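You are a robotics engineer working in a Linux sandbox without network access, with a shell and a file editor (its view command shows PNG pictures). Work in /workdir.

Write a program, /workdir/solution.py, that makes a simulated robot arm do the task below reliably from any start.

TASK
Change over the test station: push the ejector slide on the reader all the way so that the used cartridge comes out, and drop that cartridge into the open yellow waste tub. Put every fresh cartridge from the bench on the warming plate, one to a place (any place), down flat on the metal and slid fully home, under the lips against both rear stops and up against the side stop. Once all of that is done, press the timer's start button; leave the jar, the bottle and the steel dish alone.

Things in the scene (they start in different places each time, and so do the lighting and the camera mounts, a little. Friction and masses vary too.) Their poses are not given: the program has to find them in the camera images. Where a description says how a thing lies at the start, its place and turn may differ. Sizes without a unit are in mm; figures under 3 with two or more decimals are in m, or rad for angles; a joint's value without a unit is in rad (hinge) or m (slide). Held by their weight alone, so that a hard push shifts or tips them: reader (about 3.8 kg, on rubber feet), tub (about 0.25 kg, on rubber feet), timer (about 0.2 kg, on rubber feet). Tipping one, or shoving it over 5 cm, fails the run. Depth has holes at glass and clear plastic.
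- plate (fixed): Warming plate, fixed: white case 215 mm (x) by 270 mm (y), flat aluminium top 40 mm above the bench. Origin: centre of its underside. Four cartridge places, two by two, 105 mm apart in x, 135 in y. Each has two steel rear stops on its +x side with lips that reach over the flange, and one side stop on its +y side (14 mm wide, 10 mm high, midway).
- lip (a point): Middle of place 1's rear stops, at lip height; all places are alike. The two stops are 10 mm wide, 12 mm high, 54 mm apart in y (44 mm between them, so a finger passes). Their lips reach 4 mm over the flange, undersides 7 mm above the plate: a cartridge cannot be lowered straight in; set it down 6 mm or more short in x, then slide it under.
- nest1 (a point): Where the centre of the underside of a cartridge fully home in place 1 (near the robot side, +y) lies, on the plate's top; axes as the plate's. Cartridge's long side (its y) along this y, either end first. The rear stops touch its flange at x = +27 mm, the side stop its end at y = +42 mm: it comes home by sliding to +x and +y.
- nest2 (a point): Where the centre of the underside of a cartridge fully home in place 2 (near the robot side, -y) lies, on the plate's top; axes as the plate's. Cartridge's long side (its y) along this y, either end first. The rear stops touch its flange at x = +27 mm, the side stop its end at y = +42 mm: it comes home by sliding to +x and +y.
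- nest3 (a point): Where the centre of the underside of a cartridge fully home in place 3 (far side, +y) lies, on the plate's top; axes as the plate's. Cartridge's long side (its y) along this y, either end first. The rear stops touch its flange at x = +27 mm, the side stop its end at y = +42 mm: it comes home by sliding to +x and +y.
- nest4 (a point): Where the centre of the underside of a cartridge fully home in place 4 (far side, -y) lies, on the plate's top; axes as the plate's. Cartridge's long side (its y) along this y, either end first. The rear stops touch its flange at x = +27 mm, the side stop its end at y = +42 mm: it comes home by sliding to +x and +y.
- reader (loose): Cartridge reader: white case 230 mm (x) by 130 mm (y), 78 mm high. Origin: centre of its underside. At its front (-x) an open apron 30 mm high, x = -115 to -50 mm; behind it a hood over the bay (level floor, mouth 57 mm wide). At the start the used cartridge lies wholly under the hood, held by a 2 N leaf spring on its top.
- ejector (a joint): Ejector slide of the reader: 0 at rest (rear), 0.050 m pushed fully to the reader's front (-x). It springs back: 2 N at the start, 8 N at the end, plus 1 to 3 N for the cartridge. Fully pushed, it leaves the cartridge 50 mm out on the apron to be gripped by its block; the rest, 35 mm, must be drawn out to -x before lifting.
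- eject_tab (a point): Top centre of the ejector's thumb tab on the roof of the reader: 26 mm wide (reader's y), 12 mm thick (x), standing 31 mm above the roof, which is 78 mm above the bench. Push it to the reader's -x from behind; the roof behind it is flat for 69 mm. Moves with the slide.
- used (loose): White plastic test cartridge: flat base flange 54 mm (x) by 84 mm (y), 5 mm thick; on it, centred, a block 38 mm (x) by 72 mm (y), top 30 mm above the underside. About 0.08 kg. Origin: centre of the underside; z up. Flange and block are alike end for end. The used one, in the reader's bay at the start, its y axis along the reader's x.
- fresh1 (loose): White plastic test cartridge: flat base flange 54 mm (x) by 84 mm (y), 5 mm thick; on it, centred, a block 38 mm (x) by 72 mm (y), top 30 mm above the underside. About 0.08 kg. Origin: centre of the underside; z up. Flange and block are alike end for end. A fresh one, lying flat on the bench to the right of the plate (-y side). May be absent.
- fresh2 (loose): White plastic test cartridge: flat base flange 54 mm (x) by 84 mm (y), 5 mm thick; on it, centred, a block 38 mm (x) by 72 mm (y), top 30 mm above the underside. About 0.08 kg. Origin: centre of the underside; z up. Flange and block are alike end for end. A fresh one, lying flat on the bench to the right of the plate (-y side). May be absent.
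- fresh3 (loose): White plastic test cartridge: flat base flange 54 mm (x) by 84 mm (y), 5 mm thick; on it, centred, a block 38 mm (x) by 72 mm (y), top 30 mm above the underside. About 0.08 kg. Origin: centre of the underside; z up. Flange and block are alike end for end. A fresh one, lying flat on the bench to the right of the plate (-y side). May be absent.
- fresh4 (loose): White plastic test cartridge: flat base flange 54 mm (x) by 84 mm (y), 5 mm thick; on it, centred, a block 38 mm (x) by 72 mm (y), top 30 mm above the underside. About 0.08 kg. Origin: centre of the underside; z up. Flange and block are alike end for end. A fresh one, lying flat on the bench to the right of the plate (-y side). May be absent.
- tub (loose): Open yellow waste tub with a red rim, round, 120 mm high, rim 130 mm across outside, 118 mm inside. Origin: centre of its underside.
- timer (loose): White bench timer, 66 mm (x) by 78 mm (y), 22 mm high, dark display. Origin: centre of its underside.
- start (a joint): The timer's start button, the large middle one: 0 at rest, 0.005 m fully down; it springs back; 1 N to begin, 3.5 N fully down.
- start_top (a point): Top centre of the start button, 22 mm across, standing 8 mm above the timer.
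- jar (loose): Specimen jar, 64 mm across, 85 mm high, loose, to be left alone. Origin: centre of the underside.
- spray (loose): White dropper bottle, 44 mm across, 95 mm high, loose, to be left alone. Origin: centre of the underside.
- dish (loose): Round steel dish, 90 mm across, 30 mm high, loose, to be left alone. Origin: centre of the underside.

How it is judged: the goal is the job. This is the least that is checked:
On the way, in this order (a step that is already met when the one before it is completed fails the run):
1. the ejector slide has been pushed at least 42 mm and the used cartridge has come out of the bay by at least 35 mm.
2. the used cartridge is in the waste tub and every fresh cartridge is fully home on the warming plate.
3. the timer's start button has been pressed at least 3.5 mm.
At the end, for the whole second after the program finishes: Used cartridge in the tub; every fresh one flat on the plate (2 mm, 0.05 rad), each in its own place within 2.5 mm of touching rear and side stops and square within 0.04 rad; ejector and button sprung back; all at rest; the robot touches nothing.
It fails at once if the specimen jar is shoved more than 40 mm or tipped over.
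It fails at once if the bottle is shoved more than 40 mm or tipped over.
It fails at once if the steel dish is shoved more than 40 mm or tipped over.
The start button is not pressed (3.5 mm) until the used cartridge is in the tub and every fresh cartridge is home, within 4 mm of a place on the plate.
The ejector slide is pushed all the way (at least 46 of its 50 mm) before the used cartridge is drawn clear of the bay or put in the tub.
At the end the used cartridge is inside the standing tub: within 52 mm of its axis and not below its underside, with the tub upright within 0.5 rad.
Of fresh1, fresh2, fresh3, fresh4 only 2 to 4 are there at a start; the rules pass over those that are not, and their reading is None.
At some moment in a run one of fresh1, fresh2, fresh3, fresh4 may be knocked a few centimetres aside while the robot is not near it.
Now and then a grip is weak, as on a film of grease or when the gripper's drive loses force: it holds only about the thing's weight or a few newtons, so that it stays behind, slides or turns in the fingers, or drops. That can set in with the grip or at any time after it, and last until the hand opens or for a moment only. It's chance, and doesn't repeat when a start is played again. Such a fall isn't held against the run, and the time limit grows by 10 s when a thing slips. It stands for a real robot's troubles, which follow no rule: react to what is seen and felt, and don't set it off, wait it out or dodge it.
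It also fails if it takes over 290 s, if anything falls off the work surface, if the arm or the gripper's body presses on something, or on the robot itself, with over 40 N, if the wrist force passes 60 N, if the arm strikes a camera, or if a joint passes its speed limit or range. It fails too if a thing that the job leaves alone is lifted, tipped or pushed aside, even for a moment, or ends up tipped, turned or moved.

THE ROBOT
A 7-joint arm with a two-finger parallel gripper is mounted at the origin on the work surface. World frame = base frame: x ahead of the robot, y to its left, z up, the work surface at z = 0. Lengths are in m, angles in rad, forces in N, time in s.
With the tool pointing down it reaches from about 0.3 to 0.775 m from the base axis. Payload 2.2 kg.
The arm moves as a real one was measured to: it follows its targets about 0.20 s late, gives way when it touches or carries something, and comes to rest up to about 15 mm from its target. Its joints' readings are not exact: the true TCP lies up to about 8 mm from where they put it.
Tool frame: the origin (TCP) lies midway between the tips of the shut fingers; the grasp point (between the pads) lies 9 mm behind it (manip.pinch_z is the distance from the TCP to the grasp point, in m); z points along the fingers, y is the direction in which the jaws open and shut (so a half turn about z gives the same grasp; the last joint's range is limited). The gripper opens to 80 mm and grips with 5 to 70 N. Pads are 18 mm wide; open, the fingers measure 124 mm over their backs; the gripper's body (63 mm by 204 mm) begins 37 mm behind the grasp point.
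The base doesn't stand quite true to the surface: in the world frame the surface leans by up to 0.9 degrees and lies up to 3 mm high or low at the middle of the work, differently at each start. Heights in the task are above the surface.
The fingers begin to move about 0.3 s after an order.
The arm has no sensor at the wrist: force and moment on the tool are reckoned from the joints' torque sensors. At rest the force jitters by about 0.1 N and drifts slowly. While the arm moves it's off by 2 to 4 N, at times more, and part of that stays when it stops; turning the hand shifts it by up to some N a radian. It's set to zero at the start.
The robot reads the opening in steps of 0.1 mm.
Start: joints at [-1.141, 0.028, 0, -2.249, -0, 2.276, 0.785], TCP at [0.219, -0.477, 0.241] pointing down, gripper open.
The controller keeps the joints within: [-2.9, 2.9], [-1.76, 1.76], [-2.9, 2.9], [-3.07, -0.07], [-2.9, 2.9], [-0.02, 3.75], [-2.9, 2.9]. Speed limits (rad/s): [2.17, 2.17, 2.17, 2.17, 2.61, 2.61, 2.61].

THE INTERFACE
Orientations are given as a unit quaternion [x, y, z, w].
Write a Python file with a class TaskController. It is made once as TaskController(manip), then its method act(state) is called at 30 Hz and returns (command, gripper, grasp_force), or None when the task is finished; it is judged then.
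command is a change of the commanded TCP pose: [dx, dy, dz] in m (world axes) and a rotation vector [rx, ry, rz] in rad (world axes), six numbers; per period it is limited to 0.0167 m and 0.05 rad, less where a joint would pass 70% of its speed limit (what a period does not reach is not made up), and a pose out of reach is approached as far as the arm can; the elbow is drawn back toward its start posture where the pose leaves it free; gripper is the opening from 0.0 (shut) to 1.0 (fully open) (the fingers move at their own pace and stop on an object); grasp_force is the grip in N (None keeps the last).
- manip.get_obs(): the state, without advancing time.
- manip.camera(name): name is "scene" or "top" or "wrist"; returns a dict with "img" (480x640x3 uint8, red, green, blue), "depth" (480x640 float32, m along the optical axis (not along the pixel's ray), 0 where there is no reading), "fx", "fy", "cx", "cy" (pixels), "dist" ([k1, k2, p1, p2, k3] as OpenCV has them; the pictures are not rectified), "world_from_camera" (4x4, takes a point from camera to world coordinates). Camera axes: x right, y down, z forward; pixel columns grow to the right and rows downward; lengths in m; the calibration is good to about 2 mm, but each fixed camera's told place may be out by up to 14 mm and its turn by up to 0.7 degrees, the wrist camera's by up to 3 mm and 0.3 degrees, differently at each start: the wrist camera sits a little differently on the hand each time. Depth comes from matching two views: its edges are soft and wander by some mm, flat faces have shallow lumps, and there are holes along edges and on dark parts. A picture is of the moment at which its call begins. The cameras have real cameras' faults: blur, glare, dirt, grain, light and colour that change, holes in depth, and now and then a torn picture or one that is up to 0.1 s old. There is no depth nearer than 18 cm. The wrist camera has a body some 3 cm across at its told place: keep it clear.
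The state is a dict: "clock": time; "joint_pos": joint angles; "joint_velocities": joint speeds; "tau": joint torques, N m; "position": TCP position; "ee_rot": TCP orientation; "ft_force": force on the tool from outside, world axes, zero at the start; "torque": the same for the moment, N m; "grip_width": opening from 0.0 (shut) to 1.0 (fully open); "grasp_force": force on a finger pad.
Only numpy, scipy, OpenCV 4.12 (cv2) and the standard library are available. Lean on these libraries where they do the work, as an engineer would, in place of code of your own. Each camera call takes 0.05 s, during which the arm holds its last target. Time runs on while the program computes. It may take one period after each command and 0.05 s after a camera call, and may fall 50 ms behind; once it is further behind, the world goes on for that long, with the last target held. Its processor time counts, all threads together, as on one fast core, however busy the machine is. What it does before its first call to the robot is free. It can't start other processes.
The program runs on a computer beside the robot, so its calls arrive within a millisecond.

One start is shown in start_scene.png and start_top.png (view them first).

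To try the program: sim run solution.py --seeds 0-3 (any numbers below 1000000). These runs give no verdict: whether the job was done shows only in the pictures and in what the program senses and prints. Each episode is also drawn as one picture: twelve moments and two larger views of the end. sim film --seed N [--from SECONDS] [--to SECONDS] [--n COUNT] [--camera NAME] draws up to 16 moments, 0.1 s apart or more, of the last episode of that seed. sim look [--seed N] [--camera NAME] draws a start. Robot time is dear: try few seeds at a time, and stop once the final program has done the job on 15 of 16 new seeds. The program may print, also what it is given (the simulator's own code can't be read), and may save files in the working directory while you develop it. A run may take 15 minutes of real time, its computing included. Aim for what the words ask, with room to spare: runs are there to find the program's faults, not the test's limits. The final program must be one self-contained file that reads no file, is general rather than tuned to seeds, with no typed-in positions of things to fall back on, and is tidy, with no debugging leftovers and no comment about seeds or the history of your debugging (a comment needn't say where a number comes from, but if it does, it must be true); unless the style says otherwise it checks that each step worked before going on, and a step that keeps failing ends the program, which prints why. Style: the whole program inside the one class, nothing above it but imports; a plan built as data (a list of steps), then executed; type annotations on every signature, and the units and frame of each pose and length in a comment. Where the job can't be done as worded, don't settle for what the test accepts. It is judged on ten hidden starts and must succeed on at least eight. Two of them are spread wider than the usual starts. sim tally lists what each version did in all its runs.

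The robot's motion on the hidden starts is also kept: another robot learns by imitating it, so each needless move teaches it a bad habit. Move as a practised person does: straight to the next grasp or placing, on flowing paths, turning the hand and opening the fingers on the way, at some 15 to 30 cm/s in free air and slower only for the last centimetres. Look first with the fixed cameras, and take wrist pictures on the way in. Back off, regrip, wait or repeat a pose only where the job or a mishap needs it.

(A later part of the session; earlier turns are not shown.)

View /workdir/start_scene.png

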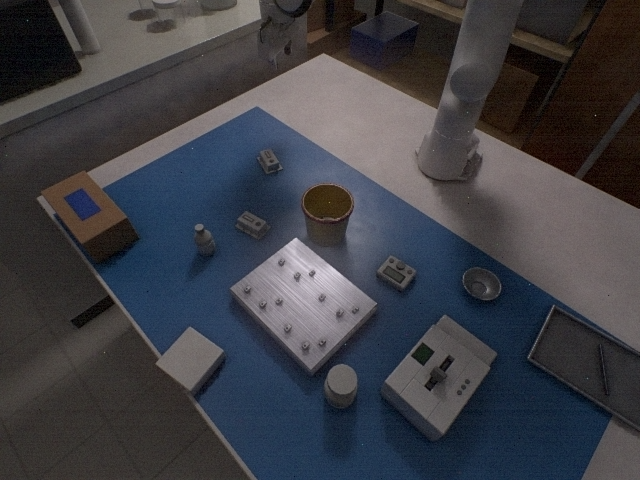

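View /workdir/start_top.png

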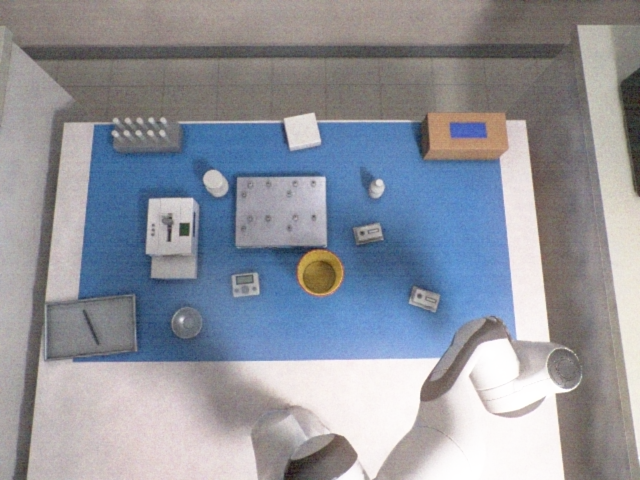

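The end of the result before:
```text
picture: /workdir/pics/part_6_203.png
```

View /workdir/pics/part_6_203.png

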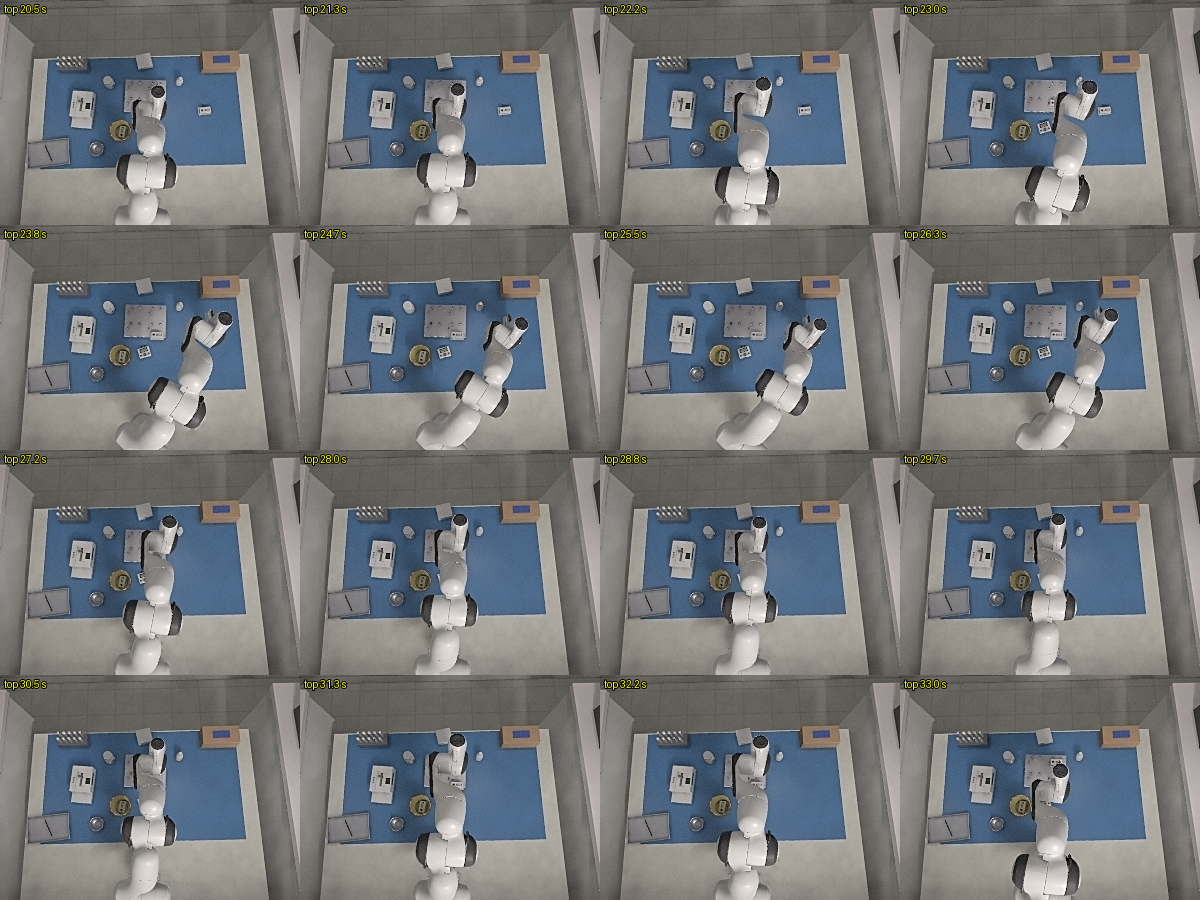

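```bash
cd /workdir && sim run solution.py --seeds 204-209; sim tally | tail -1
```

```text
seed 204: ran (57.43 s, 0.28 s of it while the program computed)
  peaks (forces smoothed over 0.04 s; joint_speed as a share of its limit): {'wrist_N': 15.28, 'joint_speed': 0.41}
  printed:
    10.3 s, drop the used cartridge in the tub, try 1: the cartridge slipped out of the grip
    Done: used cartridge in the tub, 4 fresh ones home, timer started.
seed 205: ran (34.92 s, 0.1 s of it while the program computed)
  peaks (forces smoothed over 0.04 s; joint_speed as a share of its limit): {'wrist_N': 15.86, 'joint_speed': 0.47}
  printed:
    Done: used cartridge in the tub, 2 fresh ones home, timer started.
seed 206: ran (53.28 s, 0.07 s of it while the program computed)
  peaks (forces smoothed over 0.04 s; joint_speed as a share of its limit): {'wrist_N': 16.34, 'joint_speed': 0.6}
  printed:
    Done: used cartridge in the tub, 4 fresh ones home, timer started.
seed 207: ran (64.16 s, 0.57 s of it while the program computed)
  peaks (forces smoothed over 0.04 s; joint_speed as a share of its limit): {'wrist_N': 15.04, 'joint_speed': 0.5}
  printed:
    38.7 s, load the warming plate, try 1: the cartridge did not meet the plate
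    47.9 s, press the start button, try 1: a fresh cartridge is out of place
    Done: used cartridge in the tub, 3 fresh ones home, timer started.
seed 208: ran (50.64 s, 0.31 s of it while the program computed)
  peaks (forces smoothed over 0.04 s; joint_speed as a share of its limit): {'wrist_N': 17.24, 'joint_speed': 0.48}
  printed:
    34.9 s, press the start button, try 1: a fresh cartridge is out of place
    Done: used cartridge in the tub, 2 fresh ones home, timer started.
seed 209: ran (63.44 s, 0.34 s of it while the program computed)
  peaks (forces smoothed over 0.04 s; joint_speed as a share of its limit): {'wrist_N': 17.38, 'joint_speed': 0.61}
  printed:
    Done: used cartridge in the tub, 4 fresh ones home, timer started.
seed 204 drawn, picture: /workdir/pics/film_118_204.png
seed 205 drawn, picture: /workdir/pics/film_118_205.png
seed 206 drawn, picture: /workdir/pics/film_118_206.png
seed 207 drawn, picture: /workdir/pics/film_118_207.png
seed 208 drawn, picture: /workdir/pics/film_118_208.png
seed 209 drawn, picture: /workdir/pics/film_118_209.png
6 run
version 22, solution.py as it stands: 10 runs, on seeds 200-209; peak wrist force 18 N, highest fall 93 mm, largest shift of a thing to be left alone 0 mm
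```

```bash
cd /workdir && cat > ends.py <<'E'
import cv2,sys,glob,numpy as np
out=[]
for s in sys.argv[1:]:
    f=sorted(glob.glob(f'pics/film_*_{s}.png'))[-1];im=cv2.imread(f)
    a=cv2.resize(im[0:225,0:300][50:215,50:260],(420,330));b=cv2.resize(im[800:1000,730:990],(429,330),interpolation=cv2.INTER_CUBIC)
    o=np.hstack([a,b]);cv2.putText(o,s,(5,25),0,.9,(0,0,255),2);out.append(o)
while len(out)%2: out.append(out[0]*0)
cv2.imwrite('pics/ends.png',np.vstack([np.hstack(out[k:k+2]) for k in range(0,len(out),2)]))
E
python3 ends.py 204 205 206 207 208 209
```

View /workdir/pics/ends.png

View /workdir/pics/film_118_207.png

View /workdir/pics/film_118_208.png

View /workdir/pics/film_118_209.png

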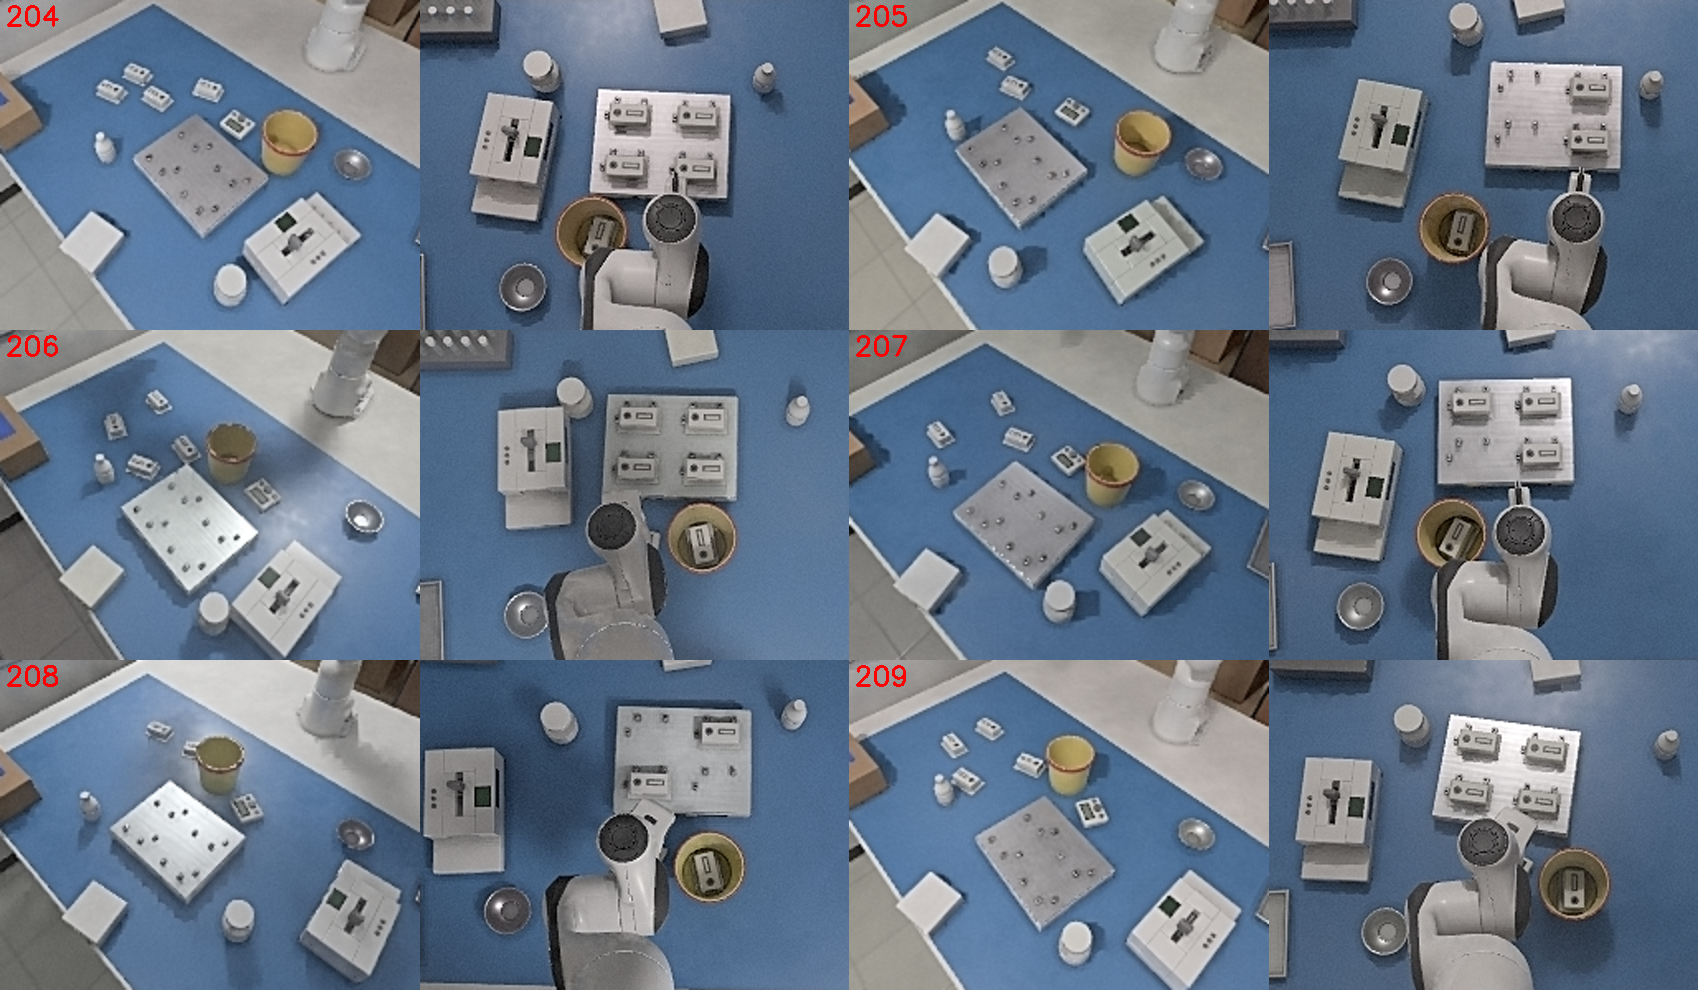

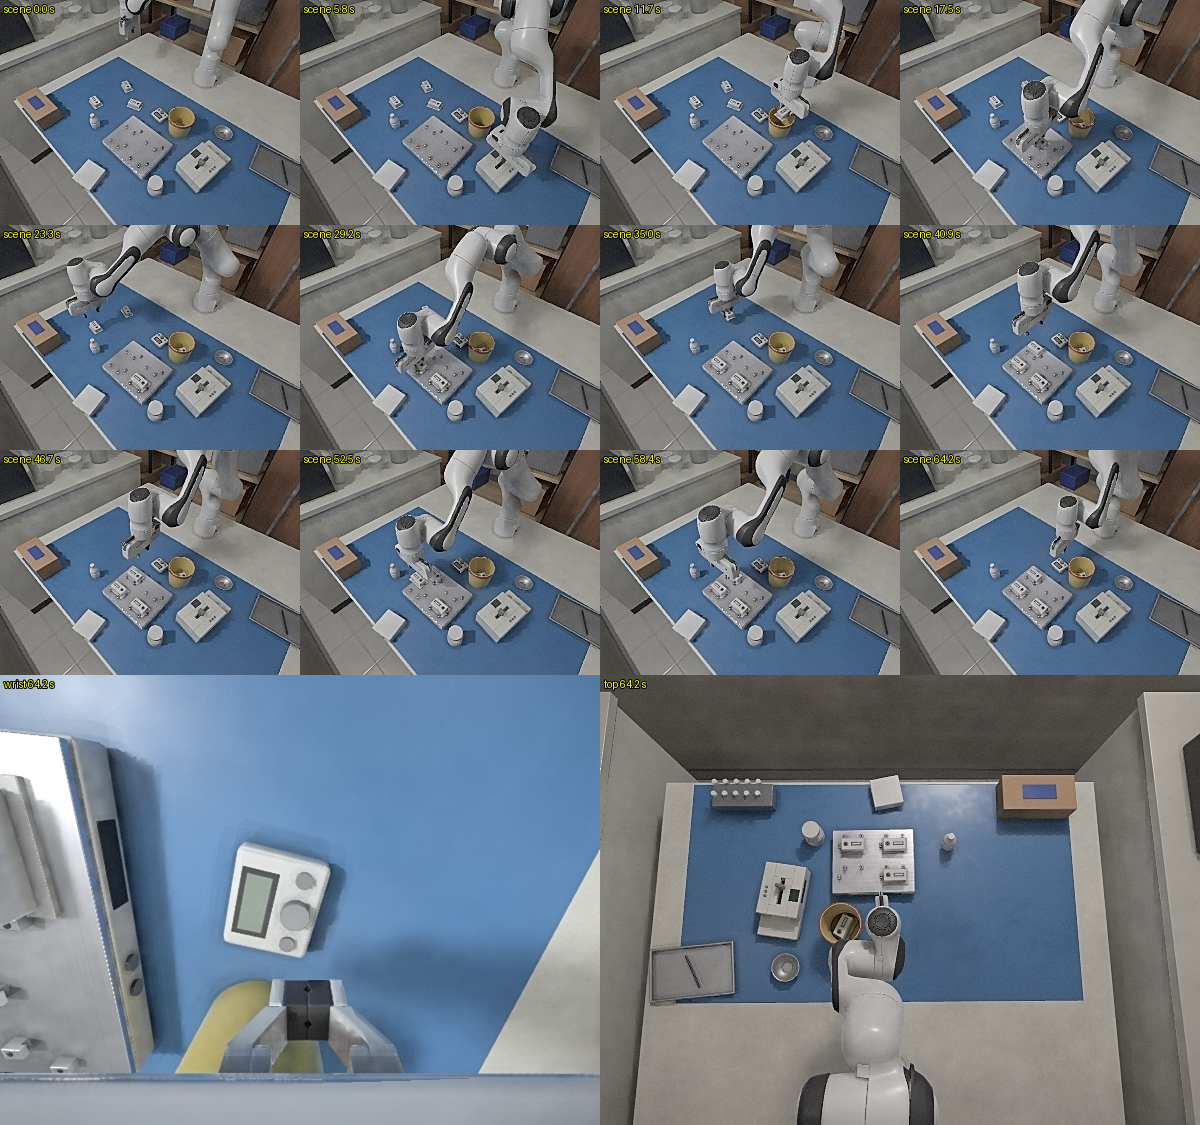

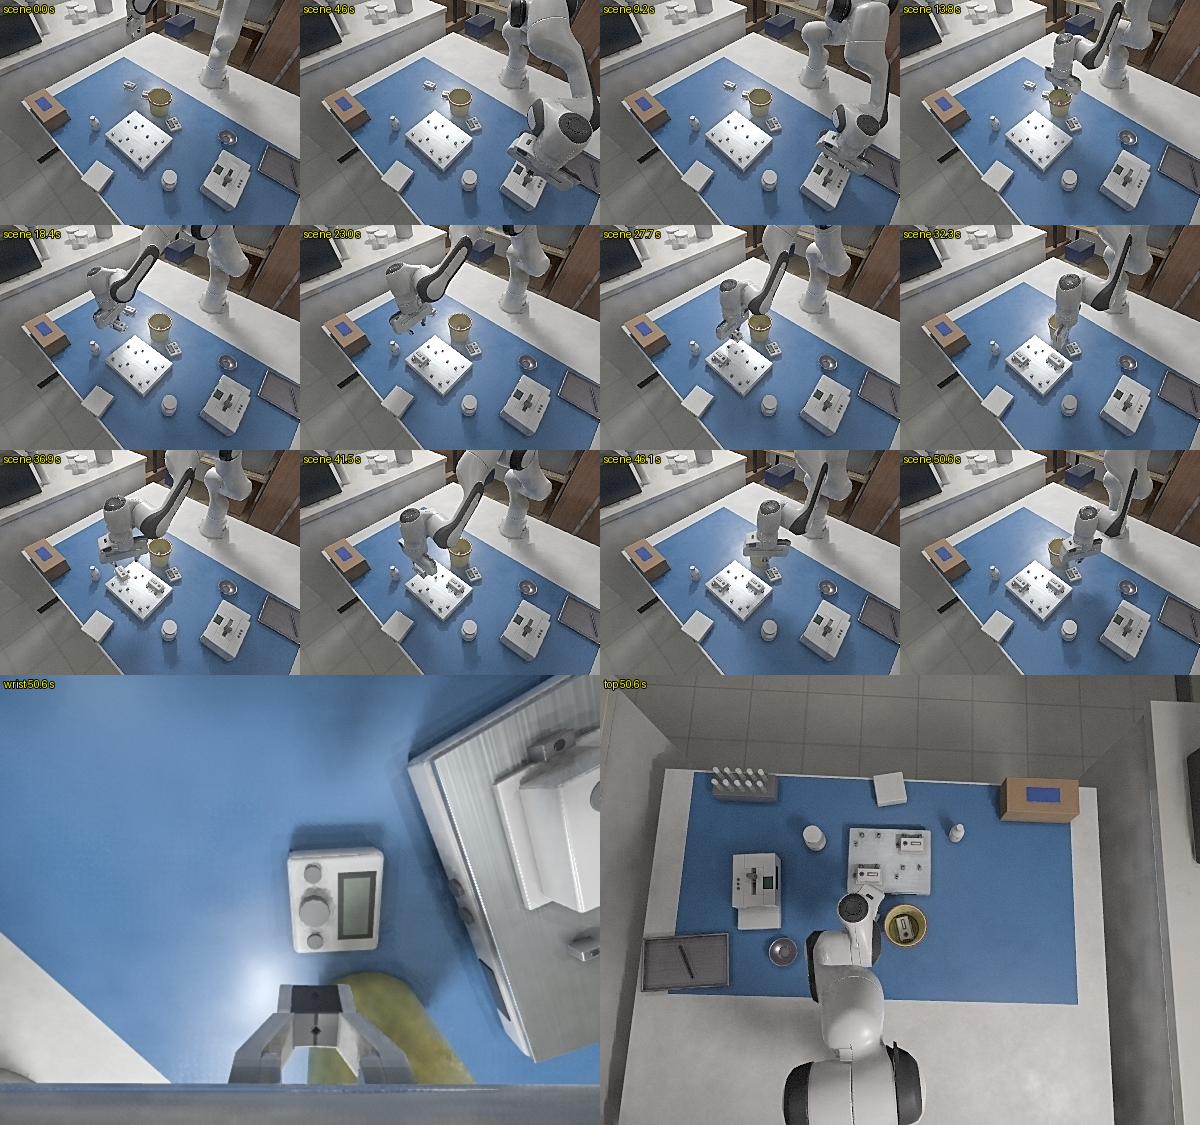

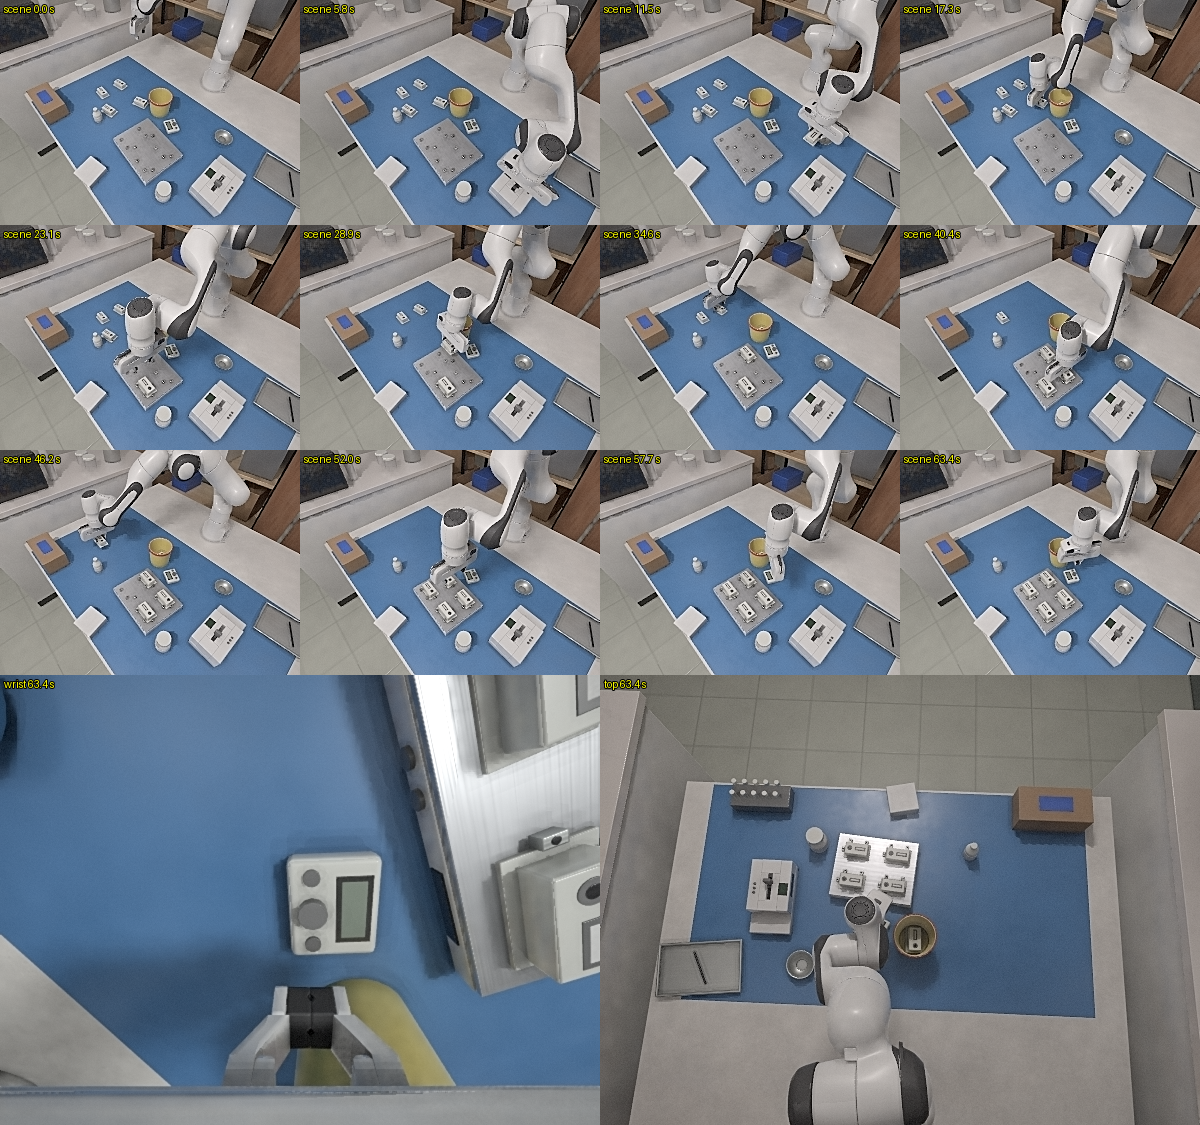

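```bash
cd /workdir && sim film --seed 207 --from 45 --to 60 --n 16 --camera wrist; sim film --seed 208 --from 31 --to 46 --n 16 --camera scene;  sim film --seed 209 --from 52 --to 63.4 --n 16 --camera wrist
```

View /workdir/pics/part_7_207.png

View /workdir/pics/part_8_208.png

View /workdir/pics/part_9_209.png

```text
picture: /workdir/pics/part_7_207.png
picture: /workdir/pics/part_8_208.png
picture: /workdir/pics/part_9_209.png
```

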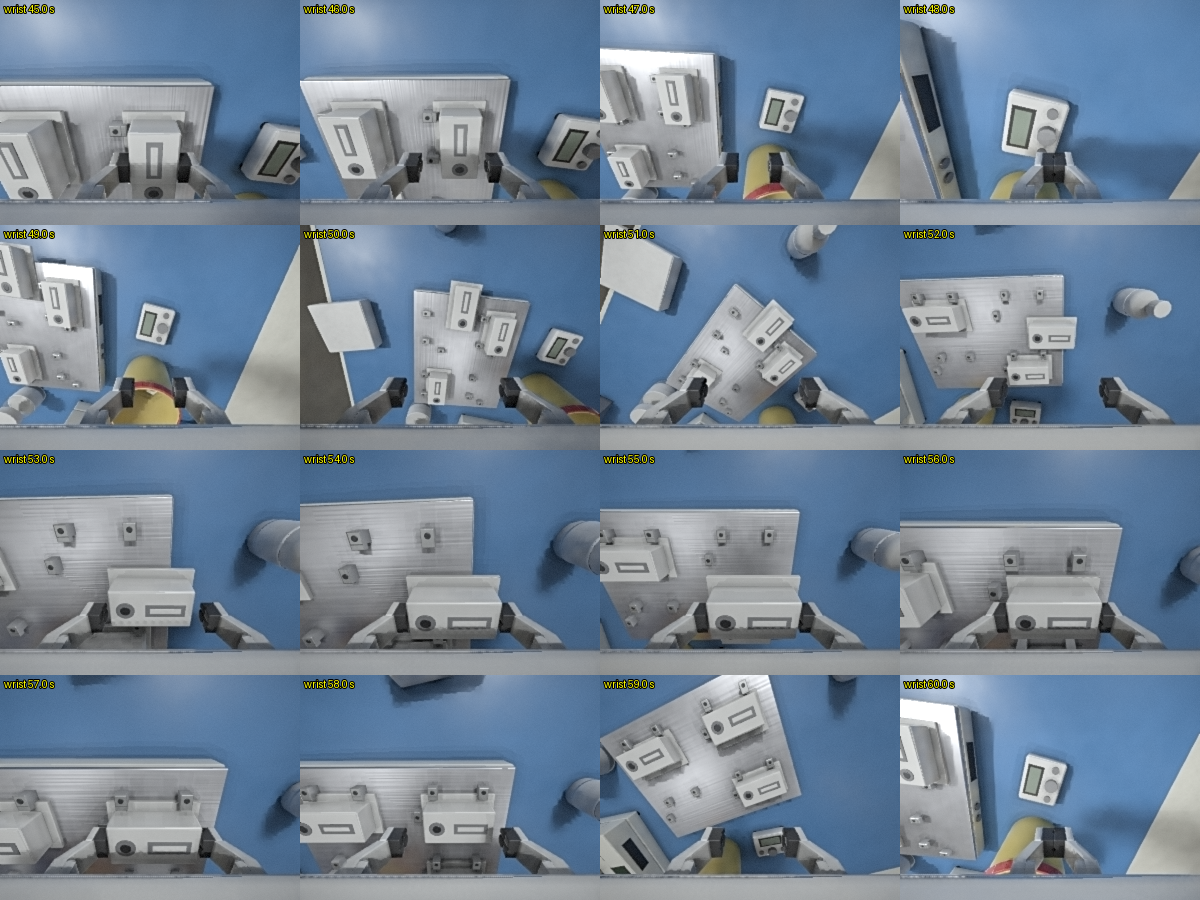

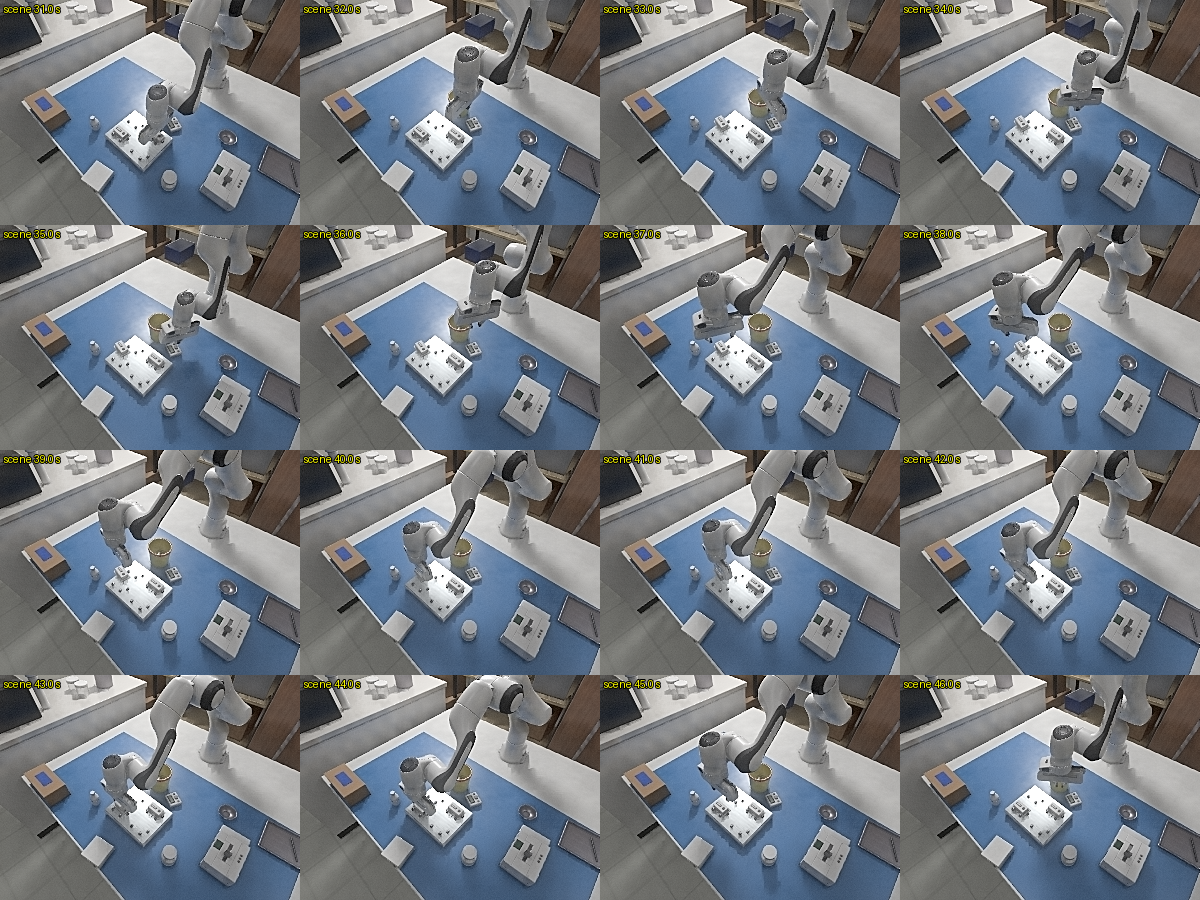

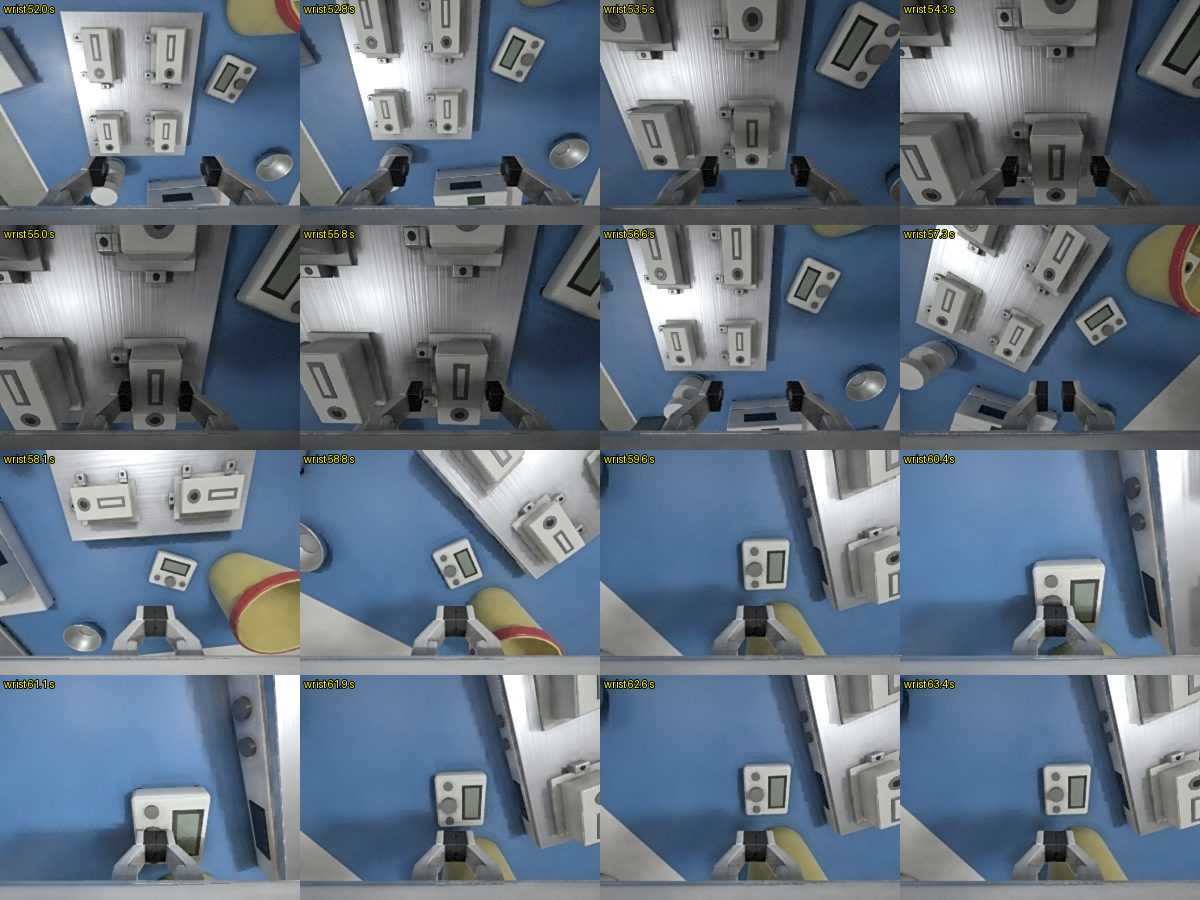

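```bash
cd /workdir && sim film --seed 207 --from 45.6 --to 48.6 --n 16 --camera scene; sim film --seed 208 --from 32.4 --to 35.4 --n 16 --camera scene;  sim film --seed 209 --from 37 --to 52 --n 16 --camera wrist
```

View /workdir/pics/part_10_207.png

View /workdir/pics/part_11_208.png

View /workdir/pics/part_12_209.png

```text
picture: /workdir/pics/part_10_207.png
picture: /workdir/pics/part_11_208.png
picture: /workdir/pics/part_12_209.png
```

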